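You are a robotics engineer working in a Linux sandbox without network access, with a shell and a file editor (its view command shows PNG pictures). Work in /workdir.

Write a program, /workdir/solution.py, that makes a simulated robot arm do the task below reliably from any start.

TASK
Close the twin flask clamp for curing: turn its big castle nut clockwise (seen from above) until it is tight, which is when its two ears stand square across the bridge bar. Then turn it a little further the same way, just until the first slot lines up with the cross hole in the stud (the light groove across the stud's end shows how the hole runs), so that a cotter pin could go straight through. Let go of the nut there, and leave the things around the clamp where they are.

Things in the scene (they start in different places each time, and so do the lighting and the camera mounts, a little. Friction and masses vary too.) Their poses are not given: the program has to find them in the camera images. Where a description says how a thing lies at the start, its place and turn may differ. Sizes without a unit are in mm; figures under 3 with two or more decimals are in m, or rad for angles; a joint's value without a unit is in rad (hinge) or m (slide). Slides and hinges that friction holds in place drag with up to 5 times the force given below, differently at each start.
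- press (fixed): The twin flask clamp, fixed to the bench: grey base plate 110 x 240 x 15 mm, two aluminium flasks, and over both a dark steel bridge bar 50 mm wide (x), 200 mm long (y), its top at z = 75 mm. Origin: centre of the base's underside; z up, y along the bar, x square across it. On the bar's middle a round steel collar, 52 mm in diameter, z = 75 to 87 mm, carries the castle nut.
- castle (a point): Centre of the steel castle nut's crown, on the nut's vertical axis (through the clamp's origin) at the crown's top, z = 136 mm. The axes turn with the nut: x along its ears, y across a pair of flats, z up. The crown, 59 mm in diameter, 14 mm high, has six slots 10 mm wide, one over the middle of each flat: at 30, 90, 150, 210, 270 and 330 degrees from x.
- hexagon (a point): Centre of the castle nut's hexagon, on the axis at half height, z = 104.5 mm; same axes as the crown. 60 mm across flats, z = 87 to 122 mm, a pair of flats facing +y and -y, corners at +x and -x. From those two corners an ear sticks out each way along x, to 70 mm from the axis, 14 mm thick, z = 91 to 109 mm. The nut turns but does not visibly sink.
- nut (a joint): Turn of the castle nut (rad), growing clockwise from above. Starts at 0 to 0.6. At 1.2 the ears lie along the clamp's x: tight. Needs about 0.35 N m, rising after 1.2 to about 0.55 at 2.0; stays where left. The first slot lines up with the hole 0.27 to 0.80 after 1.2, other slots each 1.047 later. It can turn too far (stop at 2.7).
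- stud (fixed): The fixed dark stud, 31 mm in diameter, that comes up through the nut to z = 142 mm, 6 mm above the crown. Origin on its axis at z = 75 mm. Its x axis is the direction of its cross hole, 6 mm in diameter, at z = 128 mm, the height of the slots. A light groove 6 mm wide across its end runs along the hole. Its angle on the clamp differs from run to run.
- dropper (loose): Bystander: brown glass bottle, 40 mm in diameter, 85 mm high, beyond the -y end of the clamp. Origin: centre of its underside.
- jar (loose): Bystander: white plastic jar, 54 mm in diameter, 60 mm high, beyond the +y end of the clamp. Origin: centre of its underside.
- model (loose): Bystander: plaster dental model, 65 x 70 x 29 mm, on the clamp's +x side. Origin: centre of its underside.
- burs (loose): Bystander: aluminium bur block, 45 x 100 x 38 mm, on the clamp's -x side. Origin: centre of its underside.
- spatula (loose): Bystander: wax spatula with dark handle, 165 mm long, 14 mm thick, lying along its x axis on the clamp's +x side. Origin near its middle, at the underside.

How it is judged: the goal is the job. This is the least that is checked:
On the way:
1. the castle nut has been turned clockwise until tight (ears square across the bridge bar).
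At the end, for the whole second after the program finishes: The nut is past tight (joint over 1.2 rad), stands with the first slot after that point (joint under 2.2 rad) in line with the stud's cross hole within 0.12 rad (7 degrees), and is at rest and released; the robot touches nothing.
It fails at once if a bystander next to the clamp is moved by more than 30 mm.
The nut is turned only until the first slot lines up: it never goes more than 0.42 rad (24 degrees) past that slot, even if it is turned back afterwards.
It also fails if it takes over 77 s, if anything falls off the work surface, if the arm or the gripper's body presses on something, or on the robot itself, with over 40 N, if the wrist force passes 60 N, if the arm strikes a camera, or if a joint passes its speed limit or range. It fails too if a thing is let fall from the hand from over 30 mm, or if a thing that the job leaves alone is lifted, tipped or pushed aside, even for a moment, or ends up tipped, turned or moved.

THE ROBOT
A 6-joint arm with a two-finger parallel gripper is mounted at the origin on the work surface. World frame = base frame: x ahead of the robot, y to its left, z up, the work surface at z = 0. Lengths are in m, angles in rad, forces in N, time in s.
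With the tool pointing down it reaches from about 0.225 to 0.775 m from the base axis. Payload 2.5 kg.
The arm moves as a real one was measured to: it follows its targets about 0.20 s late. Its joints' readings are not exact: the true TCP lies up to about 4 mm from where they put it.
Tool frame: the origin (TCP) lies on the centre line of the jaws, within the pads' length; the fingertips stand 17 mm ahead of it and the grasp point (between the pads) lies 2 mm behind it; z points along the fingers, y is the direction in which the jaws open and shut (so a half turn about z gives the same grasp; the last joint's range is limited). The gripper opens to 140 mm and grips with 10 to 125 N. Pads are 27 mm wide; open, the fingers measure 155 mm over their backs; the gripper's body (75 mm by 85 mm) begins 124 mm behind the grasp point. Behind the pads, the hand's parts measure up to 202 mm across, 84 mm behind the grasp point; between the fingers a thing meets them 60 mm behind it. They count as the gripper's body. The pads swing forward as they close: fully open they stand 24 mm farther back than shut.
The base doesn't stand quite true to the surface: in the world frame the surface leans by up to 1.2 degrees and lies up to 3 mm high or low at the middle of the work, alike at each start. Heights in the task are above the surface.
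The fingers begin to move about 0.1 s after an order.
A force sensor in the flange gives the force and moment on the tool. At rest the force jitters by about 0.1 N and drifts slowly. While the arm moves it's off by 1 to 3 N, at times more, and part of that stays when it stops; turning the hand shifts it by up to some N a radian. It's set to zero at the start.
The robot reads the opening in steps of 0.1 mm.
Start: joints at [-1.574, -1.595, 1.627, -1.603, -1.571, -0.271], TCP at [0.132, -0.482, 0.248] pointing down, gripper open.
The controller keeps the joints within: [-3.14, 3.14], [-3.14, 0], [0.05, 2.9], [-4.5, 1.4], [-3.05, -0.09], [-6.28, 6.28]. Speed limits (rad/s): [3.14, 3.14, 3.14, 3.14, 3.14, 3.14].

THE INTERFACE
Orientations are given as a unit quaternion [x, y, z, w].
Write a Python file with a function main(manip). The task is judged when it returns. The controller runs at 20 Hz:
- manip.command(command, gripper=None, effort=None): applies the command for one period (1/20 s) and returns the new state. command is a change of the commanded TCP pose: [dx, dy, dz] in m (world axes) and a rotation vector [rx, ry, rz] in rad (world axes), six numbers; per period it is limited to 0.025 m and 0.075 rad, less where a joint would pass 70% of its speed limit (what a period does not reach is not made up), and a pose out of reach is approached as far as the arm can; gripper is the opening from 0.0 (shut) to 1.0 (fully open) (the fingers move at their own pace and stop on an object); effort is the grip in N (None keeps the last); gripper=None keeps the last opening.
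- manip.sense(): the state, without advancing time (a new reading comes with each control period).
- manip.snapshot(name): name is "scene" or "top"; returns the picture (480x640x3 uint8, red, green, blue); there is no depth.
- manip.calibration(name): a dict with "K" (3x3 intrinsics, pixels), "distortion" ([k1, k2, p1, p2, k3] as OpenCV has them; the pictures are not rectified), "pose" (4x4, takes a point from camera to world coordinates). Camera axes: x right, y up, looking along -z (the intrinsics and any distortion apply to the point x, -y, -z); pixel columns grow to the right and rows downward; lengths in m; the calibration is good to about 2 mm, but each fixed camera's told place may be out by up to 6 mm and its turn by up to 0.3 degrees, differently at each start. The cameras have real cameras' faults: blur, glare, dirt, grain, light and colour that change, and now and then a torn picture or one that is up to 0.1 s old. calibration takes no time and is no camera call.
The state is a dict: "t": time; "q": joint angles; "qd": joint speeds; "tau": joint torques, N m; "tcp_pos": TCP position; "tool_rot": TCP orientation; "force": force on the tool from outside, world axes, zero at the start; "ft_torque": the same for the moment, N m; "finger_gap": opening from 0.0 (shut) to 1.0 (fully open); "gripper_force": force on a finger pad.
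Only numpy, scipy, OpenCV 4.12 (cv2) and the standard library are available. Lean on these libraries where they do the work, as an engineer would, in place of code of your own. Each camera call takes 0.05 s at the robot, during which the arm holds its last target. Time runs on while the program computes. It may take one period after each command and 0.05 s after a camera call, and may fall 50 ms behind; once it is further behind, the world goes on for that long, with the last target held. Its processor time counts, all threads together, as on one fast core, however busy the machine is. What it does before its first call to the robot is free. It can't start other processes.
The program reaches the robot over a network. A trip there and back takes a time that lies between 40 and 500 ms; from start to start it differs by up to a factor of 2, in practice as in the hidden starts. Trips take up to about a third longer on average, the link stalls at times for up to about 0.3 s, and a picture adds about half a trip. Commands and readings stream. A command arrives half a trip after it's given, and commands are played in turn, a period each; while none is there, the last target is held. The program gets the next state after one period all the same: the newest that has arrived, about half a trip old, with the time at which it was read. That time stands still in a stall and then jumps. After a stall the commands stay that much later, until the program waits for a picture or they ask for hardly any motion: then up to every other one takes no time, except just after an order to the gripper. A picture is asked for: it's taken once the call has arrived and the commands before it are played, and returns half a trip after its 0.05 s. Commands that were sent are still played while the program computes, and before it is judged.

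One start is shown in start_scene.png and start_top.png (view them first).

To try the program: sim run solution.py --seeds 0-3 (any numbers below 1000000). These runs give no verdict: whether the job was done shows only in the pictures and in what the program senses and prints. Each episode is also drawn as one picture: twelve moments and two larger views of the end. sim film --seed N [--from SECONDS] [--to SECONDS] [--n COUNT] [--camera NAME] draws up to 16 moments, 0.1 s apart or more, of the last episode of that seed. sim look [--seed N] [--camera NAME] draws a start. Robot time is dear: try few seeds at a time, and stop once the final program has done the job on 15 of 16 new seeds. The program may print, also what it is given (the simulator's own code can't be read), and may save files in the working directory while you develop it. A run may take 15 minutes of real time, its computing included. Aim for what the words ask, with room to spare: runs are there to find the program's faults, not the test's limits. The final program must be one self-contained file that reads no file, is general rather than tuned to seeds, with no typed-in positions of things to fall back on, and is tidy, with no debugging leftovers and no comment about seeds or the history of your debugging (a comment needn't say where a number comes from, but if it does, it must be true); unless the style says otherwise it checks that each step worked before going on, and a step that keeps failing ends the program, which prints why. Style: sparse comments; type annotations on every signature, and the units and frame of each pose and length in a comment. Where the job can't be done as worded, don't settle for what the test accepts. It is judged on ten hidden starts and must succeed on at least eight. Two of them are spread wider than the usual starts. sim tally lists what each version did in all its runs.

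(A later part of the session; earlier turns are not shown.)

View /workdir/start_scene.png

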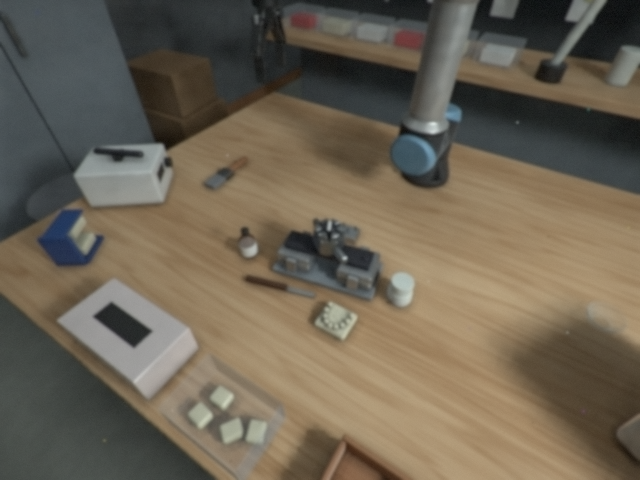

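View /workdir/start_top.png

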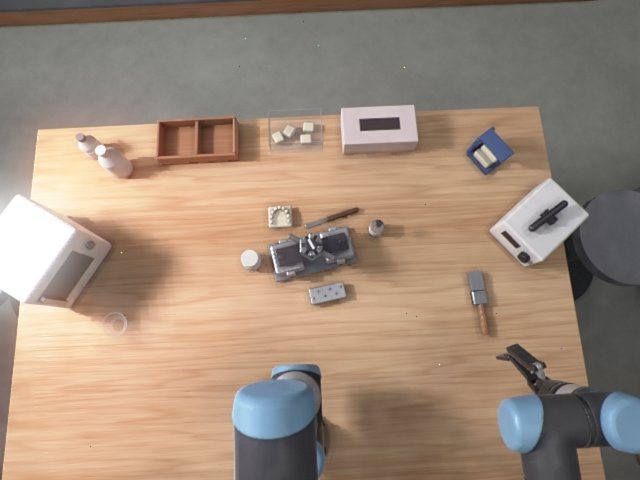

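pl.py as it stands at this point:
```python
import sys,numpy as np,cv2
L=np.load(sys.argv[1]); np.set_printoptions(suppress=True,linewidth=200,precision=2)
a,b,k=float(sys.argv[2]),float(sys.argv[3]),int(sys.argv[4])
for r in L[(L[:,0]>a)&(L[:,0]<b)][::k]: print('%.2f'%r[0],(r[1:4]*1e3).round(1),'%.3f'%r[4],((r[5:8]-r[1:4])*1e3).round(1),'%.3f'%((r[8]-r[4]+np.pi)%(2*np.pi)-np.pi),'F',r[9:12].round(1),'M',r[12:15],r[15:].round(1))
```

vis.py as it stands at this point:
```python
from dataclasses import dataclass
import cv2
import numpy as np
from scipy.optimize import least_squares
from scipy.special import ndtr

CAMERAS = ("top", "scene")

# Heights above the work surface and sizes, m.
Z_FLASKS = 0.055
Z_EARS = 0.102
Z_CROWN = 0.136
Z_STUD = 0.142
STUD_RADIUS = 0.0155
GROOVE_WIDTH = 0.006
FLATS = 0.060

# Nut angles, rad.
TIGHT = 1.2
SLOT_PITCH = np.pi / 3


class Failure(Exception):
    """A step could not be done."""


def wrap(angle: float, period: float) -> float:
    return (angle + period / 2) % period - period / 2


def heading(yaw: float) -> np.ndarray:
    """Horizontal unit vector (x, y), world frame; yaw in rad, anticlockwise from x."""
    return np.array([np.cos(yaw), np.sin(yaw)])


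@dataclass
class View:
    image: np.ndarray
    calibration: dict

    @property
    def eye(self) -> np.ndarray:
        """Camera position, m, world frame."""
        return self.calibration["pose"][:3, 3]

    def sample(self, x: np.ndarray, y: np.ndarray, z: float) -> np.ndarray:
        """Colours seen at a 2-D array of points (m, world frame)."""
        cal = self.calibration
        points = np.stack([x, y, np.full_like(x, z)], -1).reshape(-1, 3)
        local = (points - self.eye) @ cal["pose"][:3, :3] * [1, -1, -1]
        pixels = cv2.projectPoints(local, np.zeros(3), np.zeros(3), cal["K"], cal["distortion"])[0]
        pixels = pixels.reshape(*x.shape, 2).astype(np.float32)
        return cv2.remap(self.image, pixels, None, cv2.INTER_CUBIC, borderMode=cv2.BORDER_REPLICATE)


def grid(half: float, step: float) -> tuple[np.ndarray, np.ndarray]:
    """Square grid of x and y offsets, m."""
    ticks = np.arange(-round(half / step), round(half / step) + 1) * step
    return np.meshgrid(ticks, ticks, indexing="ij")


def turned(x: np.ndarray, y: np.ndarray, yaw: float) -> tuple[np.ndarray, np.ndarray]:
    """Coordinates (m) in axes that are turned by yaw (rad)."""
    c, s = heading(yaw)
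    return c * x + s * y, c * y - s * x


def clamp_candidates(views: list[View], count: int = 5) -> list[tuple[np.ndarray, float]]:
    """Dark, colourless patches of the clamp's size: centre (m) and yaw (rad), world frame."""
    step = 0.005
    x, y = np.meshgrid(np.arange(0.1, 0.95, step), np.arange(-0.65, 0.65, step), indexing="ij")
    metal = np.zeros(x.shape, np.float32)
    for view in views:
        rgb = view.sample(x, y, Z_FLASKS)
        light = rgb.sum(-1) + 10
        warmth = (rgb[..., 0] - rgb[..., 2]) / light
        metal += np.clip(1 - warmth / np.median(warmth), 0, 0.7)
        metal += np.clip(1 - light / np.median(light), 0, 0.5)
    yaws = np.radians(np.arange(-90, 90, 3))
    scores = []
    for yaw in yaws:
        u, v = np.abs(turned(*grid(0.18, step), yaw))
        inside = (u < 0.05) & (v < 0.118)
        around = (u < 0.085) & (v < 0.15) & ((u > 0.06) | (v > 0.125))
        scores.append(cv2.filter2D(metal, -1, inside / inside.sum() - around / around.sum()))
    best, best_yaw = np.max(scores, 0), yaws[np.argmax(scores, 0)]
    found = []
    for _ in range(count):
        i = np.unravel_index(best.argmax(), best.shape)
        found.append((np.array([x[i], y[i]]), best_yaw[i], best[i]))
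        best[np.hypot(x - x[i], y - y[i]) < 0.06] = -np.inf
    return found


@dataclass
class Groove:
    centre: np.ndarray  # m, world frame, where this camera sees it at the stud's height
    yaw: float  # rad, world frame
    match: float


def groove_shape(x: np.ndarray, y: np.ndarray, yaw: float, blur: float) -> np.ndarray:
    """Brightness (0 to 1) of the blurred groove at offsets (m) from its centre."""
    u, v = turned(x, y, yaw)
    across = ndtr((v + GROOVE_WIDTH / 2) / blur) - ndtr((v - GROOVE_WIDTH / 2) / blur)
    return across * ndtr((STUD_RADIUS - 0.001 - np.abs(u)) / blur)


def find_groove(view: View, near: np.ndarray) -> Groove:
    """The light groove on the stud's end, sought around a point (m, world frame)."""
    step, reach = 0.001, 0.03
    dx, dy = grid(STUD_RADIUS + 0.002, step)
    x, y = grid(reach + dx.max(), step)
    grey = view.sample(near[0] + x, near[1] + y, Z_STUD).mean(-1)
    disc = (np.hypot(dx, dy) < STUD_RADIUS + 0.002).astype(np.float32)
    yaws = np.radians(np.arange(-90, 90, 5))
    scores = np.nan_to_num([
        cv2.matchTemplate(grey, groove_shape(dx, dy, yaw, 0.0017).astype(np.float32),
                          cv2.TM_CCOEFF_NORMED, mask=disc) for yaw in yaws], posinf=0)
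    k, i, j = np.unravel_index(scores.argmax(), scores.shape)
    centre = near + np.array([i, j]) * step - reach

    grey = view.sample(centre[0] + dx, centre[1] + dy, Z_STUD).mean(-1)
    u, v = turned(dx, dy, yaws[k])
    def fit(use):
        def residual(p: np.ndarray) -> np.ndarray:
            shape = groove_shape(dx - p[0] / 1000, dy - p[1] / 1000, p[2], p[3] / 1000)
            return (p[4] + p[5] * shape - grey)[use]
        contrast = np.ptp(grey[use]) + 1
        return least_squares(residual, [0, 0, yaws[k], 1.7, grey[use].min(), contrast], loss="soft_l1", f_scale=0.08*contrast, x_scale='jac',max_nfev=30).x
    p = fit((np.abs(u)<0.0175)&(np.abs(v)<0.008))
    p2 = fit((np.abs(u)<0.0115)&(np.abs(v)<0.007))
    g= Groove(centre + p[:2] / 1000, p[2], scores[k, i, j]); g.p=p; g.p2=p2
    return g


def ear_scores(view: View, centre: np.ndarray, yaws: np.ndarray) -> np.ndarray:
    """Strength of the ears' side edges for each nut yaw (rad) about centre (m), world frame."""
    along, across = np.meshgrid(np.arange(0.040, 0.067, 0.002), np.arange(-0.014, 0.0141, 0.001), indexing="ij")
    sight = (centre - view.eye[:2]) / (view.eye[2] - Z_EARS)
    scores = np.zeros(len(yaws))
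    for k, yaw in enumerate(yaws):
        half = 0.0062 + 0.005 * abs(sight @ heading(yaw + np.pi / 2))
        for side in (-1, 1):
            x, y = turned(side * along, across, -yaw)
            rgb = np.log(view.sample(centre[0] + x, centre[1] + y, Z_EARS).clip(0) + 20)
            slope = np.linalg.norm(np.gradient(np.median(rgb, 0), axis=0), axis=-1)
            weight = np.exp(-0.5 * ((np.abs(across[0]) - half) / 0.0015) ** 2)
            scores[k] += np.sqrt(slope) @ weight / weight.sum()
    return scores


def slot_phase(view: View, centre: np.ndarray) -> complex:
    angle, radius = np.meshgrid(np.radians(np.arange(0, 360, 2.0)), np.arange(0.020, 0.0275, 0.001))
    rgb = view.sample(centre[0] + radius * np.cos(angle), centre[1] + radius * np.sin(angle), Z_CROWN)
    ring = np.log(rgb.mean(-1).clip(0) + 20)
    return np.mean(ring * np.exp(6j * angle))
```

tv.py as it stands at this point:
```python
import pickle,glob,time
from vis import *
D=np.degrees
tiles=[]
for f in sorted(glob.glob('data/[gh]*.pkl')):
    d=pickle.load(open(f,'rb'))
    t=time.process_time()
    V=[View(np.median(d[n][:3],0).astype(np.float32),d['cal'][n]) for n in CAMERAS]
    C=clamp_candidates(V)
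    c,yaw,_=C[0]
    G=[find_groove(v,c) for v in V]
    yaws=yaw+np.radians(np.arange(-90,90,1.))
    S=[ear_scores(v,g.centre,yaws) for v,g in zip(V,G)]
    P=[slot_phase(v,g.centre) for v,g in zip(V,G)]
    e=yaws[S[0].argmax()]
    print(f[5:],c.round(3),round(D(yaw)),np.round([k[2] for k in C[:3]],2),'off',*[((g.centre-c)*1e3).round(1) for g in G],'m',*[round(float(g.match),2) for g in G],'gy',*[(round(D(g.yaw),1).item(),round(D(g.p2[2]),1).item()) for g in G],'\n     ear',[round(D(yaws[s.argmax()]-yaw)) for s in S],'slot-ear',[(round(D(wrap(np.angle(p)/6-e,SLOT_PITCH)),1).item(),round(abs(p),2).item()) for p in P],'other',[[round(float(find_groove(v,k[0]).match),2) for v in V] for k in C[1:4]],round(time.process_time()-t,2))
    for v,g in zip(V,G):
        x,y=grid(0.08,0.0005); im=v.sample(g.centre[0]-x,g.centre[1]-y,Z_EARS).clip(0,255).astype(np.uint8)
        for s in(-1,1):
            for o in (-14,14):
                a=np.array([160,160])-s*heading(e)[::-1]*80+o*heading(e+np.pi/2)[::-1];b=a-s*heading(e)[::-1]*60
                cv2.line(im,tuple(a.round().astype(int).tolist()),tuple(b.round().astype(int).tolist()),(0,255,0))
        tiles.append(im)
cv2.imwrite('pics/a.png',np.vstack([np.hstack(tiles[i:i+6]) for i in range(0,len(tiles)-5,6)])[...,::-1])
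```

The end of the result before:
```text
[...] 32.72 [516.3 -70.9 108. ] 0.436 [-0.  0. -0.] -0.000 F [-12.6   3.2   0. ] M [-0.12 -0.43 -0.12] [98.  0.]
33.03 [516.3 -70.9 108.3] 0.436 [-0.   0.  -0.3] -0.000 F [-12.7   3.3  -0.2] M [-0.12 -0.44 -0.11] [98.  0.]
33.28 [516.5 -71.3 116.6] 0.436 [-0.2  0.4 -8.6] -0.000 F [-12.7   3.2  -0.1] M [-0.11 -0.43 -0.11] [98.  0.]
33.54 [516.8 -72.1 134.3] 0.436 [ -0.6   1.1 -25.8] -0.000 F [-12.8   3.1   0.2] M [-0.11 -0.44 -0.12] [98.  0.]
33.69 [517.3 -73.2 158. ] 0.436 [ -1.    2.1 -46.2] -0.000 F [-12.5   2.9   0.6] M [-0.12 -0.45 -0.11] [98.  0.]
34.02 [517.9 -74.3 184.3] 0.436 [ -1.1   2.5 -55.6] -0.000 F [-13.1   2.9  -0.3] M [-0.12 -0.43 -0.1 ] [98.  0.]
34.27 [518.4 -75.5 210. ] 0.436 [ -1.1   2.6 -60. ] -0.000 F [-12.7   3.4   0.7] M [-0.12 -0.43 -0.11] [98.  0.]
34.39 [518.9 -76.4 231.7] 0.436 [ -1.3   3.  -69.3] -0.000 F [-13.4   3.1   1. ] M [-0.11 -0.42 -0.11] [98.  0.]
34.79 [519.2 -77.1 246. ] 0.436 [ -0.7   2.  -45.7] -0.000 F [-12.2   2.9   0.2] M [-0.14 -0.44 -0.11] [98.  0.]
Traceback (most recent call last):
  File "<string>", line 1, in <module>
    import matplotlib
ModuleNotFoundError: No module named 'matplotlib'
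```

```bash
cd /workdir; cat > solution.py <<'E'
"""Tighten the flask clamp's castle nut until its first slot lines up with the stud's cross hole.

The cameras give the clamp, the groove and the nut's turn. Two light grips at right angles find
the nut's axis. The nut is then turned by its flats, and the result is checked in a new picture.

Lengths are in m and angles in rad. Positions are in the world frame unless said otherwise.
A yaw is counted anticlockwise from the world's x axis, seen from above.
"""
from collections import deque
from collections.abc import Callable
from dataclasses import dataclass
from typing import Any

import cv2
import numpy as np
from scipy.optimize import least_squares
from scipy.spatial.transform import Rotation
from scipy.special import ndtr

# The clamp: heights above the work surface and sizes, m.
Z_FLASKS = 0.055
Z_BAR = 0.075
Z_EARS = 0.102
Z_CROWN = 0.136
Z_STUD = 0.142
STUD_RADIUS = 0.0155
GROOVE_WIDTH = 0.006
ACROSS_FLATS = 0.060

# The nut's turn, rad, growing clockwise.
TIGHT = 1.2
FIRST_SLOT = (0.27, 0.80)  # past tight
START_TURNS = (-0.2, 0.8)
ALL_TURNS = (-0.2, 2.7)
SLOT_PITCH = np.pi / 3
SLOT_TOLERANCE = 0.06

# TCP heights, m, world frame.
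Z_TRAVEL = 0.23
Z_GRIP_CROWN = 0.134
Z_GRIP_FLATS = 0.108

FULL_GAP = 0.140  # m
CLEAR_GAP = 0.110  # m
LIGHT_GRIP = 10.0  # N
FIRM_GRIP = 100.0  # N
MAX_DEFLECTION = 0.005  # m, of the TCP from its target while the nut is turned
PERIOD = 0.05  # s
LAST_RETRY = 50.0  # s; a later correction would not end in time


class Failure(Exception):
    """A step did not work."""


def wrap(angle: float, period: float) -> float:
    return (angle + period / 2) % period - period / 2


def heading(yaw: float) -> np.ndarray:
    return np.array([np.cos(yaw), np.sin(yaw)])


def grid(half: float, step: float) -> tuple[np.ndarray, np.ndarray]:
    """Square grid of x and y offsets, m."""
    ticks = np.arange(-round(half / step), round(half / step) + 1) * step
    return np.meshgrid(ticks, ticks, indexing="ij")


def turned(x: np.ndarray, y: np.ndarray, yaw: float) -> tuple[np.ndarray, np.ndarray]:
    """Offsets (m) expressed in axes that are turned by yaw (rad)."""
    c, s = heading(yaw)
    return c * x + s * y, c * y - s * x


# ---------------------------------------------------------------- vision

@dataclass
class View:
    image: np.ndarray
    calibration: dict

    @property
    def eye(self) -> np.ndarray:
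        """Camera position, m, world frame."""
        return self.calibration["pose"][:3, 3]

    def sample(self, x: np.ndarray, y: np.ndarray, z: float) -> np.ndarray:
        """Colours seen at a 2-D array of points (m, world frame)."""
        cal = self.calibration
        points = np.stack([x, y, np.full_like(x, z)], -1).reshape(-1, 3)
        local = (points - self.eye) @ cal["pose"][:3, :3] * [1, -1, -1]
        pixels = cv2.projectPoints(local, np.zeros(3), np.zeros(3), cal["K"], cal["distortion"])[0]
        pixels = pixels.reshape(*x.shape, 2).astype(np.float32)
        return cv2.remap(self.image, pixels, None, cv2.INTER_CUBIC,
                         borderMode=cv2.BORDER_REPLICATE).clip(0)


@dataclass
class Groove:
    centre: np.ndarray  # x, y in m, world frame, as one camera sees it
    yaw: float  # rad, world frame
    match: float  # correlation with the groove's shape


@dataclass
class Clamp:
    axis: np.ndarray  # x, y of the nut's axis in m, world frame
    top_axis: np.ndarray  # the same as the top camera alone sees it
    yaw: float  # of the clamp's x axis, rad, world frame
    hole_yaw: float  # of the cross hole, rad, world frame

    def nut_yaw(self, turn: float | np.ndarray) -> float | np.ndarray:
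        """Yaw of the ears (rad, world frame) at a turn of the nut (rad)."""
        return self.yaw + TIGHT - turn

    @property
    def goal(self) -> float:
        """The nut's turn (rad) at which the first slot past tight lines up with the hole."""
        return TIGHT + (self.yaw + SLOT_PITCH / 2 - self.hole_yaw) % SLOT_PITCH


def take_view(manip: Any, name: str, count: int) -> View:
    frames = [manip.snapshot(name) for _ in range(count)]
    return View(np.median(frames, 0).astype(np.float32), manip.calibration(name))


def clamp_candidates(views: list[View], count: int) -> list[tuple[np.ndarray, float]]:
    """Dark, colourless patches of the clamp's size: centre (m) and yaw (rad), world frame."""
    step = 0.005
    x, y = np.meshgrid(np.arange(0.1, 0.95, step), np.arange(-0.65, 0.65, step), indexing="ij")
    metal = np.zeros(x.shape, np.float32)
    for view in views:
        rgb = view.sample(x, y, Z_FLASKS)
        light = rgb.sum(-1) + 10
        warmth = (rgb[..., 0] - rgb[..., 2]) / light
        metal += np.clip(1 - warmth / max(np.median(warmth), 0.02), 0, 0.7)
        metal += np.clip(1 - light / np.median(light), 0, 0.5)
    yaws = np.radians(np.arange(-90, 90, 3))
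    scores = []
    for yaw in yaws:
        u, v = np.abs(turned(*grid(0.18, step), yaw))
        inside = (u < 0.05) & (v < 0.118)
        around = (u < 0.085) & (v < 0.15) & ((u > 0.06) | (v > 0.125))
        scores.append(cv2.filter2D(metal, -1, inside / inside.sum() - around / around.sum()))
    best, best_yaw = np.max(scores, 0), yaws[np.argmax(scores, 0)]
    best[(np.hypot(x, y) < 0.25) | (np.hypot(x, y) > 0.8)] = -np.inf
    found = []
    for _ in range(count):
        i = np.unravel_index(best.argmax(), best.shape)
        found.append((np.array([x[i], y[i]]), best_yaw[i]))
        best[np.hypot(x - x[i], y - y[i]) < 0.06] = -np.inf
    return found


def groove_shape(x: np.ndarray, y: np.ndarray, yaw: float, blur: float) -> np.ndarray:
    """Brightness (0 to 1) of the groove at offsets (m, world axes) from its centre; blur in m."""
    u, v = turned(x, y, yaw)
    across = ndtr((v + GROOVE_WIDTH / 2) / blur) - ndtr((v - GROOVE_WIDTH / 2) / blur)
    return across * ndtr((STUD_RADIUS - 0.001 - np.abs(u)) / blur)


def match_groove(view: View, near: np.ndarray, yaws: np.ndarray) -> Groove:
    """The best match for the groove around a point (m) at one of the yaws (rad), world frame."""
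    step, reach, radius = 0.001, 0.025, 0.017
    dx, dy = grid(radius, step)
    x, y = grid(reach + radius, step)
    grey = view.sample(near[0] + x, near[1] + y, Z_STUD).mean(-1)
    disc = (np.hypot(dx, dy) <= radius + step / 2).astype(np.float32)
    scores = np.nan_to_num([
        cv2.matchTemplate(grey, groove_shape(dx, dy, yaw, 0.0017).astype(np.float32),
                          cv2.TM_CCOEFF_NORMED, mask=disc) for yaw in yaws], posinf=0)
    scores[scores > 1] = 0  # a featureless patch has no valid correlation
    k, i, j = np.unravel_index(scores.argmax(), scores.shape)
    return Groove(near + np.array([i, j]) * step - reach, yaws[k], scores[k, i, j])


def refine_groove_yaw(view: View, groove: Groove) -> float:
    """Yaw (rad, world frame) fitted to the groove's middle, clear of the glints on the crown."""
    u, v = np.meshgrid(np.linspace(-0.011, 0.011, 23), np.linspace(-0.007, 0.007, 15))
    x, y = turned(u, v, -groove.yaw)
    grey = view.sample(groove.centre[0] + x, groove.centre[1] + y, Z_STUD).mean(-1)
    grey = (grey - grey.min()) / (np.ptp(grey) + 1)

    def residual(p: np.ndarray) -> np.ndarray:
        twist, shift, blur, dark, contrast = p
        return (dark + contrast * groove_shape(u, v - shift, twist, blur) - grey).ravel()

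    fit = least_squares(residual, [0, 0, 0.0017, 0, 1], x_scale=[0.1, 0.001, 0.001, 0.1, 0.1],
                        loss="soft_l1", f_scale=0.08, max_nfev=30)
    return groove.yaw + fit.x[0]


def refine_clamp_yaw(top: View, axis: np.ndarray, rough: float) -> float:
    """The clamp's yaw (rad, world frame), from the edges of the bar and the flasks."""
    u, v = np.meshgrid(np.arange(-0.06, 0.0601, 0.0015), np.arange(0.045, 0.125, 0.0015))

    def sharpness(yaw: float) -> float:
        x, y = turned(np.vstack([u, u]), np.vstack([v, -v]), -yaw)
        grey = np.log(top.sample(axis[0] + x, axis[1] + y, Z_BAR).mean(-1) + 20)
        return np.square(np.diff(grey, axis=1).mean(0)).sum()

    return max(rough + np.radians(np.arange(-15, 16)), key=sharpness)


def find_clamp(top: View, scene: View) -> Clamp:
    sightings = []
    for centre, yaw in clamp_candidates([top, scene], 6):
        above = match_groove(top, centre, np.radians(np.arange(-90, 90, 6)))
        aside = match_groove(scene, above.centre, above.yaw + np.radians(np.arange(-9, 10, 3)))
        sightings.append((above, aside, yaw))
    above, aside, yaw = max(sightings, key=lambda s: s[0].match + s[1].match)
    if above.match + aside.match < 1.4:
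        raise Failure("the stud's groove is not to be seen")
    top_yaw, scene_yaw = refine_groove_yaw(top, above), refine_groove_yaw(scene, aside)
    if abs(top_yaw - scene_yaw) > 0.12:
        raise Failure("the cameras disagree on the groove's direction")
    clamp = Clamp(axis=(above.centre + aside.centre) / 2, top_axis=above.centre,
                  yaw=refine_clamp_yaw(top, above.centre, yaw),
                  hole_yaw=0.6 * top_yaw + 0.4 * scene_yaw)
    if not FIRST_SLOT[0] - 0.15 < clamp.goal - TIGHT < FIRST_SLOT[1] + 0.15:
        raise Failure("the groove's direction does not fit the clamp's")
    return clamp


def ear_edges(top: View, axis: np.ndarray, yaw: float) -> float:
    """Strength of the side edges of ears at a yaw (rad) about an axis (m), world frame."""
    across = np.arange(-0.014, 0.0141, 0.001)
    u, v = np.meshgrid(np.arange(0.040, 0.067, 0.002), across, indexing="ij")
    slant = (axis - top.eye[:2]) / (top.eye[2] - Z_EARS)
    half_width = 0.0062 + 0.005 * abs(slant @ heading(yaw + np.pi / 2))  # m, as the camera sees it
    weight = np.exp(-0.5 * ((np.abs(across) - half_width) / 0.0015) ** 2)
    strength = 0.0
    for side in (-1, 1):
        x, y = turned(side * u, v, -yaw)
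        profile = np.median(np.log(top.sample(axis[0] + x, axis[1] + y, Z_EARS) + 20), 0)
        slope = np.linalg.norm(np.gradient(profile, axis=0), axis=-1)
        strength += np.average(np.sqrt(slope), weights=weight)
    return strength


def teeth_yaw(top: View, axis: np.ndarray) -> float:
    """Yaw (rad, world frame) of one of the crown's light teeth, two of which lie over the ears."""
    angle, radius = np.meshgrid(np.radians(np.arange(0, 360, 2)), np.arange(0.020, 0.0275, 0.001))
    rgb = top.sample(axis[0] + radius * np.cos(angle), axis[1] + radius * np.sin(angle), Z_CROWN)
    return np.angle(np.mean(np.log(rgb.mean(-1) + 20) * np.exp(6j * angle))) / 6


def read_turn(top: View, clamp: Clamp, limits: tuple[float, float]) -> float:
    """The nut's turn (rad) within the limits, from its ears and its crown."""
    turns = np.arange(*limits, 0.01)
    yaws = clamp.nut_yaw(turns)
    ears = np.array([ear_edges(top, clamp.top_axis, yaw) for yaw in yaws])
    mismatch = wrap(yaws - teeth_yaw(top, clamp.top_axis), SLOT_PITCH)
    best = np.argmax(ears * (1 + 0.1 * np.cos(6 * mismatch)))
    if abs(mismatch[best]) > 0.1:
        raise Failure("the nut's ears and slots disagree on its turn")
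    return turns[best] + mismatch[best] / 2


def retried(look: Callable[[], Any], tries: int) -> Any:
    for _ in range(tries - 1):
        try:
            return look()
        except Failure as failure:
            print(f"Looking again: {failure}.")
    return look()


def survey(manip: Any) -> tuple[Clamp, float]:
    """The clamp and the nut's turn (rad) at the start."""
    top, scene = take_view(manip, "top", 3), take_view(manip, "scene", 3)
    clamp = find_clamp(top, scene)
    return clamp, read_turn(top, clamp, START_TURNS)


# ---------------------------------------------------------------- motion

class Arm:
    """The arm with its tool pointing down.

    A pose is [x, y, z, yaw]: the TCP in m and the yaw of the tool's x axis in rad, world frame.
    """

    def __init__(self, manip: Any) -> None:
        self.manip = manip
        self.state = manip.sense()
        self.target = self.pose

    @property
    def pose(self) -> np.ndarray:
        x_axis = Rotation.from_quat(self.state["tool_rot"]).apply([1, 0, 0])
        return np.append(self.state["tcp_pos"], np.arctan2(x_axis[1], x_axis[0]))

    @property
    def deflection(self) -> np.ndarray:
        """The measured pose less the target: m and rad, world axes."""
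        offset = self.pose - self.target
        return np.append(offset[:3], wrap(offset[3], 2 * np.pi))

    @property
    def gap(self) -> float:
        """Opening of the jaws, m."""
        return self.state["finger_gap"] * FULL_GAP

    def step(self, change: np.ndarray, gap: float | None = None, grip: float | None = None) -> None:
        """One period: change the target pose; gap in m, grip in N."""
        opening = None if gap is None else gap / FULL_GAP
        self.state = self.manip.command([*change[:3], 0, 0, change[3]], opening, grip)
        self.target = self.target + change

    def wait(self, done: Callable[[], bool], complaint: str, timeout: float = 3.0) -> None:
        for _ in range(round(timeout / PERIOD)):
            self.step(np.zeros(4))
            if done():
                return
        raise Failure(complaint)

    def arrived(self) -> bool:
        return np.linalg.norm(self.deflection[:3]) < 0.001 and abs(self.deflection[3]) < 0.01

    def move(self, pose: np.ndarray, speed: float) -> None:
        """Go to a pose along an arc about the base, at a mean speed (m/s), and check arrival."""
        start, end = (np.array([np.hypot(p[0], p[1]), np.arctan2(p[1], p[0]), p[2], p[3]])
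                      for p in (self.target, pose))
        span = end - start
        length = np.linalg.norm(span[:3] * [1, max(start[0], end[0]), 1])
        for share in ramp(max(length / speed, abs(span[3]) / 0.9)):
            radius, bearing, z, yaw = start + share * span
            self.step(np.array([*radius * heading(bearing), z, yaw]) - self.target)
        self.wait(self.arrived, "the arm did not reach its target")

    def move_to_height(self, z: float) -> None:
        """Move the TCP straight up or down to z (m, world frame)."""
        self.move(np.array([*self.target[:2], z, self.target[3]]), 0.08)

    def open(self) -> None:
        self.step(np.zeros(4), CLEAR_GAP)
        self.wait(lambda: abs(self.gap - CLEAR_GAP) < 0.004, "the jaws did not open")

    def centre_jaws(self) -> None:
        """Close lightly on the nut and give way along the jaws until it pushes no more."""
        self.step(np.zeros(4), 0.0, LIGHT_GRIP)
        self.wait(lambda: self.gap < CLEAR_GAP - 0.01 and self.state["gripper_force"] > 3,
                  "the jaws met nothing")
        jaws = np.array([*heading(self.target[3] + np.pi / 2), 0, 0])
        recent = deque(maxlen=10)  # time (s), gap (m), deflection along the jaws (m)
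        for _ in range(round(8 / PERIOD)):
            push = self.deflection @ jaws
            if not recent or self.state["t"] > recent[-1][0]:
                recent.append((self.state["t"], self.gap, push))
            _, gaps, pushes = np.transpose(recent)
            if len(recent) == recent.maxlen and np.ptp(gaps) < 0.0003 and abs(pushes).max() < 0.0004:
                return
            self.step(0.25 * push * jaws)
        raise Failure("the jaws did not centre on the nut")

    def grip_firmly(self) -> None:
        self.step(np.zeros(4), 0.0, FIRM_GRIP)
        self.wait(lambda: self.state["gripper_force"] > FIRM_GRIP / 2
                  and abs(self.gap - ACROSS_FLATS) < 0.003, "the jaws are not on the nut's flats")

    def twist(self, angle: float) -> None:
        """Turn the held nut by an angle (rad, anticlockwise), giving way to sideways forces."""
        for share in np.diff(ramp(abs(angle) / 0.4 + 0.5), prepend=0):
            if np.linalg.norm(self.deflection[:3]) > MAX_DEFLECTION:
                raise Failure("the nut forces the arm aside")
            if abs(self.gap - ACROSS_FLATS) > 0.006:
                raise Failure("the nut slips in the jaws")
            self.step(np.array([*0.05 * self.deflection[:2], 0, share * angle]))
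        self.wait(lambda: abs(self.deflection[3]) < 0.02 and abs(self.state["qd"][5]) < 0.01,
                  "the nut did not follow")


def ramp(duration: float) -> np.ndarray:
    """Shares of a smooth move's way, one for each period of its duration (s)."""
    time = np.linspace(0, 1, int(max(duration, 0.4) / PERIOD) + 2)[1:]
    return time ** 2 * (3 - 2 * time)


# ---------------------------------------------------------------- the job

def hover(arm: Arm, axis: np.ndarray, yaw: float) -> None:
    """Go above the axis (m, world frame), the tool's x along a line of that yaw (rad)."""
    nearest = arm.target[3] + wrap(yaw - arm.target[3], np.pi)
    arm.move(np.array([*axis, Z_TRAVEL, nearest]), 0.28)


def feel_axis(arm: Arm, axis: np.ndarray, nut_yaw: float) -> np.ndarray:
    """Correct the axis (m, world frame) along the ears with a light grip on the crown."""
    hover(arm, axis, nut_yaw + np.pi / 2)
    arm.move_to_height(Z_GRIP_CROWN)
    arm.centre_jaws()
    if not 0.054 < arm.gap < 0.073:
        raise Failure(f"the jaws hold something {arm.gap * 1000:.0f} mm wide, not the crown")
    arm.open()
    return arm.target[:2]


def turn_nut(arm: Arm, nut_yaw: float, turn: float) -> np.ndarray:
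    """From above the nut, turn it clockwise (rad) and let go; returns its axis (m, world frame)."""
    quarter = wrap(nut_yaw - arm.target[3], np.pi)
    arm.move(arm.target + [0, 0, 0, quarter], 0.08)
    arm.move_to_height(Z_GRIP_FLATS)
    arm.centre_jaws()
    arm.grip_firmly()
    arm.twist(-turn)
    arm.open()
    arm.move_to_height(Z_TRAVEL)
    return arm.target[:2]


def close_clamp(manip: Any, arm: Arm) -> None:
    home = arm.target[:3]  # m, world frame; out of the cameras' way
    arm.step(np.zeros(4), CLEAR_GAP)
    clamp, turn = retried(lambda: survey(manip), 3)
    print(f"The nut stands at {turn:.3f} rad; the first slot lines up at {clamp.goal:.3f} rad.")
    axis = feel_axis(arm, clamp.axis, clamp.nut_yaw(turn))
    lag = 0.0  # rad by which the nut falls short of the jaws
    while True:
        axis = turn_nut(arm, clamp.nut_yaw(turn), clamp.goal - turn + lag)
        arm.move(np.append(home, arm.target[3]), 0.28)
        turn = retried(lambda: read_turn(take_view(manip, "top", 3), clamp, ALL_TURNS), 2)
        short = clamp.goal - turn
        if abs(short) < SLOT_TOLERANCE:
            print(f"Done: the nut stands at {turn:.3f} rad, {abs(short):.3f} rad from the hole.")
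            return
        if manip.sense()["t"] > LAST_RETRY:
            raise Failure(f"the slot is {short:+.3f} rad short of the hole, and time is running out")
        print(f"Correcting: the slot is {short:+.3f} rad short of the hole.")
        lag = np.clip(short, -0.05, 0.05)
        hover(arm, axis, clamp.nut_yaw(turn))


def main(manip: Any) -> None:
    arm = Arm(manip)
    try:
        close_clamp(manip, arm)
    except Failure as failure:
        print(f"Stopped: {failure}.")
        try:
            arm.open()
            arm.move_to_height(max(Z_TRAVEL, arm.target[2]))
        except Failure as second:
            print(f"Could not back away: {second}.")
E
cat > tv.py <<'E'
import pickle,glob,time,sys
from solution import *
import solution as S
D=np.degrees
for f in sorted(glob.glob(sys.argv[1] if sys.argv[1:] else 'data/[gh]*.pkl')):
    d=pickle.load(open(f,'rb'))
    t=time.process_time()
    top,sc=[View(np.median(d[n][:3],0).astype(np.float32),d['cal'][n]) for n in ('top','scene')]
    out=[]
    for c,y in clamp_candidates([top,sc],6):
        a=match_groove(top,c,np.radians(np.arange(-90,90,6))); b=match_groove(sc,a.centre,a.yaw+np.radians(np.arange(-9,10,3)))
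        out.append((round(float(a.match+b.match),2),a,b,y))
    _,a,b,y=max(out,key=lambda o:o[0])
    try:
        c=find_clamp(top,sc); tu=read_turn(top,c,START_TURNS)
        print(f[5:],[o[0] for o in out],c.axis.round(3),((a.centre-b.centre)*1e3).round(),'yaw %.0f/%.0f hole %.1f/%.1f goal %.2f turn %.2f/%.2f'%(D(y),D(c.yaw),D(refine_groove_yaw(top,a)),D(refine_groove_yaw(sc,b)),c.goal-1.2,tu,read_turn(top,c,ALL_TURNS)),round(time.process_time()-t,1))
    except Failure as e: print(f,e,[o[0] for o in out])
E
python3 tv.py
cat > mkdev.sh <<'X'
cat ${1:-solution.py} > dev.py; cat >> dev.py <<'E'

import os,pickle
_main=main
class Spy:
    def __init__(s,m): s.m=m; s.d={'top':[],'scene':[],'cal':{n:m.calibration(n) for n in('top','scene')}}; s.L=[]; s.arm=None
    def __getattr__(s,k): return getattr(s.m,k)
    def snapshot(s,n): im=s.m.snapshot(n); s.d[n].append(im); return im
_step=Arm.step
def step(a,c,gap=None,grip=None):
    _step(a,c,gap,grip); s=a.state; R=Rotation.from_quat(s['tool_rot']).as_matrix()
    a.manip.L.append(np.r_[s['t'],a.target,a.pose,R.T@s['force'],R.T@s['ft_torque'],s['finger_gap']*140,s['gripper_force']])
Arm.step=step
def _w(n):
    f=getattr(Arm,n)
    def g(a,*k):
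        t=a.state['t'];p=a.target.copy();i=len(a.manip.L); f(a,*k); L=np.array(a.manip.L[i:])
        print('   %s t=%.1f+%.1f moved'%(n,t,a.state['t']-t),((a.target-p)[:2]*1e3).round(1),'gap %.1f maxgap %.1f maxdefl %.1f Mz %.2f'%(a.gap*1e3,L[:,15].max(),1e3*np.linalg.norm(L[:,5:8]-L[:,1:4],axis=1).max(),abs(L[:,14]-L[0,14]).max()))
    setattr(Arm,n,g)
for n in('centre_jaws','twist'): _w(n)
def main(m):
    s=Spy(m)
    try: _main(s)
    finally:
        i='%d'%os.getpid(); print(i); np.save('data/L'+i,s.L); pickle.dump(s.d,open('data/r'+i+'.pkl','wb'))
E
X
sh mkdev.sh; sim run dev.py --seeds 0-1
```

```text
g0_868.pkl [1.82, 0.79, 0.87, 1.28, 1.14, 1.23] [ 0.57  -0.069] [-1. -5.] yaw 0/4 hole -6.5/-6.0 goal 0.70 turn 0.45/0.45 2.1
g1_864.pkl [1.81, 1.12, 0.76, 0.95, 1.49, 1.32] [ 0.519 -0.077] [12.  4.] yaw -30/-25 hole -18.9/-17.9 goal 0.41 turn 0.33/0.33 2.5
g2_866.pkl [1.77, 1.05, 1.52, 1.06, 0.95, 1.28] [ 0.608 -0.051] [ 6. -4.] yaw -24/-21 hole -35.1/-34.3 goal 0.76 turn 0.14/0.14 2.4
g3_865.pkl [1.84, 1.08, 0.95, 0.93, 1.17, 1.3] [0.574 0.268] [-3. 10.] yaw 21/23 hole 19.7/20.0 goal 0.58 turn 0.32/0.32 2.1
h_4220.pkl [1.83, 0.95, 1.29, 1.1, 1.04, 1.12] [0.512 0.078] [1. 1.] yaw -12/-11 hole -25.5/-24.3 goal 0.77 turn 0.05/0.05 2.0
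h_4221.pkl [1.82, 1.02, 0.92, 1.21, 0.99, 1.12] [0.518 0.049] [2. 0.] yaw -27/-22 hole -32.3/-30.7 goal 0.69 turn 0.51/0.51 2.1
h_4223.pkl [1.84, 0.85, 1.7, 1.12, 1.12, 1.08] [0.468 0.102] [ 1. -3.] yaw -15/-14 hole -4.8/-5.0 goal 0.36 turn 0.47/0.47 2.0
h_4224.pkl [1.77, 1.25, 0.89, 1.16, 1.35, 0.92] [0.498 0.027] [-5. -1.] yaw -6/-6 hole -11.9/-11.8 goal 0.63 turn 0.40/0.40 2.0
h_5382.pkl [1.71, 1.05, 1.01, 1.07, 1.2, 1.38] [0.415 0.303] [-6. -1.] yaw 15/15 hole 11.1/10.0 goal 0.60 turn 0.07/0.07 1.9
h_5412.pkl [1.73, 1.37, 1.34, 1.27, 1.32, 0.79] [ 0.521 -0.113] [ 7. -2.] yaw 15/14 hole 25.9/27.3 goal 0.31 turn 0.02/0.02 1.9
h_5439.pkl [1.79, 0.99, 1.27, 0.86, 0.72, 1.1] [ 0.509 -0.126] [-2. -6.] yaw -24/-18 hole -8.5/-8.4 goal 0.36 turn 0.25/0.25 2.0
h_5469.pkl [1.68, 1.41, 1.29, 1.15, 0.89, 1.31] [ 0.423 -0.114] [-6.  0.] yaw -30/-24 hole -35.4/-35.3 goal 0.72 turn 0.58/0.58 2.0
seed 0: ran (23.87 s, 0.78 s of it while the program computed)
  peaks (forces smoothed over 0.04 s; joint_speed as a share of its limit): {'wrist_N': 22.68, 'joint_speed': 0.42}
  printed:
    The nut stands at 0.327 rad; the first slot lines up at 1.611 rad.
       centre_jaws t=9.1+1.3 moved [0.4 0.2] gap 58.4 maxgap 110.0 maxdefl 0.5 Mz 0.02
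       centre_jaws t=14.7+1.4 moved [ 0.6 -1.3] gap 59.6 maxgap 110.0 maxdefl 1.3 Mz 0.19
    Stopped: the jaws are not on the nut's flats.
    7382
seed 1: ran (39.33 s, 0.7 s of it while the program computed)
  peaks (forces smoothed over 0.04 s; joint_speed as a share of its limit): {'wrist_N': 25.86, 'joint_speed': 0.42}
  printed:
    The nut stands at 0.320 rad; the first slot lines up at 1.779 rad.
       centre_jaws t=11.8+3.8 moved [-1.5 -5. ] gap 66.9 maxgap 110.0 maxdefl 1.4 Mz 0.26
       centre_jaws t=20.1+1.7 moved [ 2.4 -0.7] gap 59.7 maxgap 110.0 maxdefl 2.3 Mz 0.13
       twist t=22.4+5.1 moved [ 1.1 -0.5] gap 56.8 maxgap 56.8 maxdefl 1.4 Mz 1.21
    Done: the nut stands at 1.784 rad, 0.006 rad from the hole.
    7384
seed 0 drawn, picture: /workdir/pics/film_15_0.png
seed 1 drawn, picture: /workdir/pics/film_15_1.png
2 run
```

```bash
cd /workdir; python3 pl.py data/L7382.npy 15.5 18 4; echo; python3 pl.py data/L7384.npy 11.5 16 4;echo; python3 pl.py data/L7384.npy 21.5 29 4
```

View /workdir/pics/film_15_1.png

```text
15.55 [519.7 -77.6 108. ] -2.705 [ 0.2 -0.5  0.5] -0.001 F [ -2.7 -21.4   0.1] M [ 3.36 -0.21 -0.25] [59.6 13.7]
15.70 [519.9 -77.9 108. ] -2.705 [ 0.1 -0.2  0.5] -0.001 F [ -2.7 -21.3  -0.1] M [ 3.35 -0.2  -0.25] [59.6 13.7]
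15.96 [519.9 -78.  108. ] -2.705 [ 0.1 -0.2  0.5] -0.001 F [ -1.9 -19.1  -1.7] M [ 2.69  0.09 -0.23] [59.6 13.6]
16.09 [520.  -78.1 108. ] -2.705 [ 0.1 -0.2  0.5] -0.000 F [ -1.1 -15.8  -4.1] M [ 1.69  0.37 -0.21] [59.6 13.2]
16.34 [520.  -78.1 108. ] -2.705 [ 0.1 -0.3  0.5] -0.000 F [ -0.2 -12.6  -5.9] M [ 0.74  0.63 -0.19] [59.6 12.9]
16.52 [520.  -78.1 108. ] -2.705 [ 0.2 -0.4  1.1] -0.000 F [  6.1  -5.5 -15.4] M [-0.5   2.47 -0.2 ] [ 56.3 102.7]
16.74 [520.  -78.1 108. ] -2.705 [ 0.2 -0.3  1.1] 0.000 F [  4.3  -7.5 -18.1] M [-0.93  2.14 -0.2 ] [ 56.3 103. ]
16.94 [520.  -78.1 108. ] -2.705 [ 0.2 -0.3  1.1] 0.000 F [  4.5  -7.2 -18.1] M [-0.95  2.13 -0.21] [ 56.3 103. ]
17.15 [520.  -78.1 108. ] -2.705 [ 0.2 -0.4  1.1] 0.000 F [  4.5  -7.4 -18. ] M [-0.95  2.13 -0.21] [ 56.3 103. ]
17.36 [520.  -78.1 108. ] -2.705 [ 0.2 -0.4  1.1] 0.000 F [  4.4  -7.3 -18.1] M [-0.95  2.13 -0.21] [ 56.3 103. ]
17.50 [520.  -78.1 108. ] -2.705 [ 0.2 -0.4  1.1] 0.000 F [  4.4  -7.3 -18.1] M [-0.96  2.12 -0.21] [ 56.3 103. ]
17.73 [520.  -78.1 108. ] -2.705 [ 0.2 -0.4  1.1] 0.000 F [  4.3  -7.2 -17.9] M [-0.95  2.13 -0.22] [ 56.3 103. ]
17.94 [520.  -78.1 108. ] -2.705 [ 0.2 -0.3  1.1] 0.000 F [  4.4  -7.4 -18.1] M [-0.96  2.14 -0.2 ] [ 56.3 103. ]

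11.57 [573.5 268.  134. ] -0.289 [-0.  -0.   5.4] 0.000 F [ 0.8 -5.6  0.3] M [ 0.02  0.01 -0.1 ] [110.   0.]
11.77 [573.5 268.  134. ] -0.289 [-0.  -0.   0.8] 0.000 F [ 0.9 -5.7 -0.2] M [ 0.   -0.01 -0.09] [110.   0.]
11.96 [573.5 268.  134. ] -0.289 [-0.  -0.   0.1] 0.000 F [ 0.8 -5.4 -0.3] M [ 0.01  0.02 -0.09] [110.   0.]
12.16 [573.5 268.  134. ] -0.289 [0. 0. 0.] 0.000 F [ 0.9 -5.5 -0.4] M [ 0.    0.01 -0.09] [110.   0.]
12.36 [573.5 268.  134. ] -0.289 [ 0.  0. -0.] 0.000 F [ 0.9 -5.6 -0.3] M [ 0.01  0.01 -0.08] [110.   0.]
12.59 [573.5 268.  134. ] -0.289 [0. 0. 0.] 0.000 F [ 0.5 -5.9 -1.5] M [-0.29 -0.03 -0.08] [79.4  0.8]
12.78 [573.2 267.1 134. ] -0.289 [ 0.1 -0.9  0.7] -0.001 F [ -4.8  10.  -14.7] M [-5.91 -1.75  0.14] [73.   7.4]
12.98 [573.1 266.6 134. ] -0.289 [ 0.3 -0.4  0.7] -0.001 F [ -4.8  10.  -14.6] M [-5.91 -1.76  0.14] [72.9  7.4]
13.15 [573.  266.4 134. ] -0.289 [ 0.3 -0.2  0.7] -0.001 F [ -4.9  10.1 -14.7] M [-5.92 -1.76  0.15] [72.9  7.4]
13.35 [573.  266.2 134. ] -0.289 [ 0.3 -0.5  0.7] -0.001 F [ -4.5   9.6 -15.6] M [-5.86 -1.74  0.13] [72.3  7.8]
13.52 [572.8 265.8 134. ] -0.289 [ 0.3 -0.6  0.9] -0.001 F [ -5.    9.2 -16.8] M [-5.8  -1.85  0.14] [71.2  8.3]
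13.79 [572.7 265.3 134. ] -0.289 [ 0.3 -0.5  1. ] -0.001 F [ -5.    8.9 -17.1] M [-5.76 -1.94  0.14] [70.3  8.7]
13.99 [572.6 265.  134. ] -0.289 [ 0.3 -0.4  1. ] -0.001 F [ -5.    8.9 -17.5] M [-5.73 -1.96  0.15] [70.   8.9]
14.13 [572.5 264.7 134. ] -0.289 [ 0.3 -0.3  1. ] -0.001 F [ -5.5   8.8 -17.9] M [-5.7  -2.01  0.14] [69.7  9.1]
14.27 [572.5 264.5 134. ] -0.289 [ 0.3 -0.4  1.1] -0.001 F [ -5.4   8.7 -18.4] M [-5.67 -2.04  0.16] [69.3  9.3]
14.55 [572.3 264.1 134. ] -0.289 [ 0.3 -0.5  1.2] -0.001 F [ -6.    8.5 -19.4] M [-5.62 -2.17  0.15] [68.1  9.9]
14.78 [572.2 263.8 134. ] -0.289 [ 0.3 -0.4  1.2] -0.001 F [ -6.    8.5 -20. ] M [-5.6  -2.21  0.15] [67.6 10.1]
14.95 [572.2 263.5 134. ] -0.289 [ 0.4 -0.3  1.3] -0.001 F [ -6.2   8.3 -20.2] M [-5.59 -2.23  0.16] [67.3 10.3]
15.19 [572.1 263.3 134. ] -0.289 [ 0.4 -0.3  1.3] -0.001 F [ -6.    6.9 -19.7] M [-5.05 -2.15  0.15] [67.  10.6]
15.33 [572.1 263.1 134. ] -0.289 [ 0.4 -0.3  1.3] -0.001 F [ -5.6   5.2 -19.1] M [-4.48 -2.05  0.15] [67.  10.9]
15.53 [572. 263. 134.] -0.289 [ 0.4 -0.3  1.3] -0.001 F [ -5.2   3.6 -18.6] M [-3.93 -1.92  0.14] [66.9 11.1]
15.76 [572. 263. 134.] -0.289 [ 0.3 -0.4  1.3] -0.001 F [ -5.    2.3 -18.2] M [-3.49 -1.84  0.15] [66.9 11.4]
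15.97 [572. 263. 134.] -0.289 [ 0.3 -0.5  1.4] -0.000 F [ -4.9   1.2 -17.9] M [-3.13 -1.76  0.13] [66.8 11.6]

21.62 [574.3 262.3 108. ] -1.860 [ 0.1 -0.1  0.7] -0.001 F [ -1.9 -15.5   3.9] M [ 5.64 -1.12  0.08] [59.7 10.7]
21.83 [574.5 262.3 108. ] -1.860 [ 0.3 -0.1  0.7] -0.001 F [ 0.5 -5.8 -1.8] M [ 2.84 -0.33  0.18] [59.7 10.8]
22.03 [574.5 262.3 108. ] -1.860 [ 0.5 -0.1  0.7] -0.001 F [ 2.1 -0.4 -3.9] M [1.38 0.1  0.25] [59.7 11. ]
22.20 [574.5 262.3 108. ] -1.860 [ 0.5 -0.1  0.7] -0.000 F [ 2.7  1.  -4.9] M [0.97 0.23 0.26] [59.7 11.1]
22.41 [574.5 262.3 108. ] -1.860 [ 0.5 -0.1  1.2] 0.000 F [  5.    4.9 -12.7] M [-0.62  1.    0.4 ] [ 56.8 105.7]
22.62 [574.6 262.3 108. ] -1.875 [ 0.4 -0.1  1.3] 0.015 F [  5.3   5.4 -13.7] M [-0.69  1.09  0.45] [ 56.8 105.5]
22.81 [574.7 262.2 108. ] -1.908 [ 0.4 -0.1  1.3] 0.047 F [  5.    5.2 -13.7] M [-0.71  1.08  0.45] [ 56.8 105.5]
23.05 [574.7 262.2 108. ] -1.956 [ 0.3 -0.1  1.3] 0.096 F [  5.    5.5 -13.6] M [-0.72  1.1   0.41] [ 56.8 105.6]
23.19 [574.8 262.2 108. ] -2.018 [ 0.3 -0.1  1.3] 0.156 F [  5.5   5.4 -13.9] M [-0.77  1.23 -0.27] [ 56.8 105.5]
23.44 [574.8 262.2 108. ] -2.093 [ 0.2 -0.1  1.3] 0.208 F [  6.3   5.7 -14.1] M [-0.89  1.4  -0.7 ] [ 56.8 105.4]
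23.58 [574.9 262.2 108. ] -2.177 [ 0.2 -0.1  1.3] 0.268 F [  6.4   6.3 -14.6] M [-0.97  1.44 -0.72] [ 56.8 105.5]
23.82 [574.9 262.2 108. ] -2.270 [ 0.2 -0.1  1.3] 0.300 F [  7.4   4.9 -14.7] M [-1.01  1.56 -0.73] [ 56.8 105.6]
24.02 [575.  262.2 108. ] -2.368 [ 0.2 -0.1  1.2] 0.334 F [  7.4   5.6 -14.7] M [-0.98  1.64 -0.73] [ 56.8 105.6]
24.24 [575.  262.1 108. ] -2.471 [ 0.2 -0.1  1.3] 0.354 F [  8.7   4.6 -15.4] M [-0.91  1.74 -0.72] [ 56.8 105.6]
24.43 [575.1 262.1 108. ] -2.576 [ 0.2 -0.1  1.3] 0.380 F [  9.3   3.7 -15. ] M [-0.83  1.82 -0.72] [ 56.8 105.6]
24.63 [575.1 262.1 108. ] -2.681 [ 0.2 -0.1  1.2] 0.388 F [ 10.    3.3 -14.9] M [-0.7   1.89 -0.73] [ 56.8 105.6]
24.83 [575.2 262.1 108. ] -2.785 [ 0.2 -0.1  1.3] 0.392 F [ 10.6   2.2 -15.1] M [-0.57  1.96 -0.73] [ 56.8 105.6]
24.98 [575.2 262.1 108. ] -2.885 [ 0.2 -0.1  1.3] 0.414 F [ 11.3   0.9 -15.1] M [-0.47  2.01 -0.75] [ 56.8 105.6]
25.15 [575.3 262.  108. ] -2.979 [ 0.2 -0.1  1.3] 0.421 F [ 11.4   0.2 -15.8] M [-0.32  2.04 -0.75] [ 56.8 105.6]
25.38 [575.3 262.  108. ] -3.066 [ 0.2 -0.2  1.3] 0.390 F [ 12.8  -0.8 -15.3] M [-0.13  2.1  -0.76] [ 56.8 105.7]
25.52 [575.4 262.  108. ] -3.143 [ 0.2 -0.2  1.3] 0.394 F [ 13.1  -2.1 -14.9] M [-0.    2.13 -0.76] [ 56.8 105.7]
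25.81 [575.4 261.9 108. ] -3.208 [ 0.2 -0.2  1.3] 0.313 F [ 14.1  -3.8 -15.6] M [ 0.3   2.18 -0.76] [ 56.8 105.7]
26.02 [575.4 261.9 108. ] -3.260 [ 0.2 -0.2  1.3] 0.265 F [ 14.1  -5.9 -15.6] M [ 0.51  2.19 -0.77] [ 56.8 105.7]
26.23 [575.5 261.9 108. ] -3.297 [ 0.2 -0.2  1.3] 0.217 F [ 14.2  -6.9 -15.6] M [ 0.69  2.21 -0.77] [ 56.8 105.7]
26.44 [575.5 261.8 108. ] -3.316 [ 0.2 -0.2  1.3] 0.156 F [ 15.   -8.4 -15.6] M [ 0.89  2.22 -0.79] [ 56.8 105.7]
26.65 [575.6 261.8 108. ] -3.319 [ 0.2 -0.3  1.3] 0.094 F [ 15.3  -9.5 -16.4] M [ 1.05  2.26 -0.8 ] [ 56.8 105.7]
26.79 [575.6 261.8 108. ] -3.319 [ 0.2 -0.3  1.3] 0.060 F [ 15.5  -9.9 -16.1] M [ 1.14  2.27 -0.78] [ 56.8 105.7]
26.96 [575.6 261.8 108. ] -3.319 [ 0.2 -0.3  1.3] 0.029 F [ 15.8 -10.2 -16. ] M [ 1.21  2.3  -0.78] [ 56.8 105.7]
27.21 [575.6 261.8 108. ] -3.319 [ 0.3 -0.4  1.3] 0.005 F [ 15.8 -10.8 -15.9] M [ 1.22  2.37 -0.79] [ 56.8 105.7]
27.41 [575.6 261.8 108. ] -3.319 [ 0.3 -0.4  1.3] 0.001 F [ 16.1 -10.5 -16. ] M [ 1.2   2.4  -0.79] [ 56.8 105.7]
27.55 [575.6 261.8 108. ] -3.319 [ 0.3 -0.4  1.3] 0.000 F [ 16.  -10.7 -16. ] M [ 1.2   2.41 -0.79] [ 56.8 105.7]
27.83 [575.6 261.8 108. ] -3.319 [ 0.3 -0.4  1.3] 0.000 F [ 15.9 -10.5 -15.9] M [ 1.21  2.39 -0.79] [ 56.8 105.7]
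28.02 [575.6 261.8 108. ] -3.319 [ 0.3 -0.4  1.3] 0.000 F [ 16.1 -10.6 -16. ] M [ 1.21  2.4  -0.78] [ 56.8 105.7]
28.18 [575.6 261.8 108. ] -3.319 [ 0. -0.  0.] -0.000 F [ 9.2  1.9 -0.1] M [ 0.    0.04 -0.02] [95.8  0. ]
28.43 [575.6 261.8 111.2] -3.319 [ 0.   0.  -3.2] -0.000 F [9.3 1.8 0.3] M [ 0.    0.05 -0.03] [110.   0.]
28.60 [575.6 261.8 123.9] -3.319 [ -0.    0.  -15.9] -0.000 F [9.1 1.8 0. ] M [ 0.01  0.03 -0.02] [110.   0.]
28.82 [575.6 261.8 143.2] -3.319 [ -0.    0.  -35.2] 0.000 F [9.1 1.9 0.2] M [-0.    0.02 -0.03] [110.   0.]
28.98 [575.6 261.8 166. ] -3.319 [ -0.1  -0.  -57.2] -0.000 F [9.1 2.1 0.3] M [ 0.01  0.03 -0.02] [110.   0.]
```

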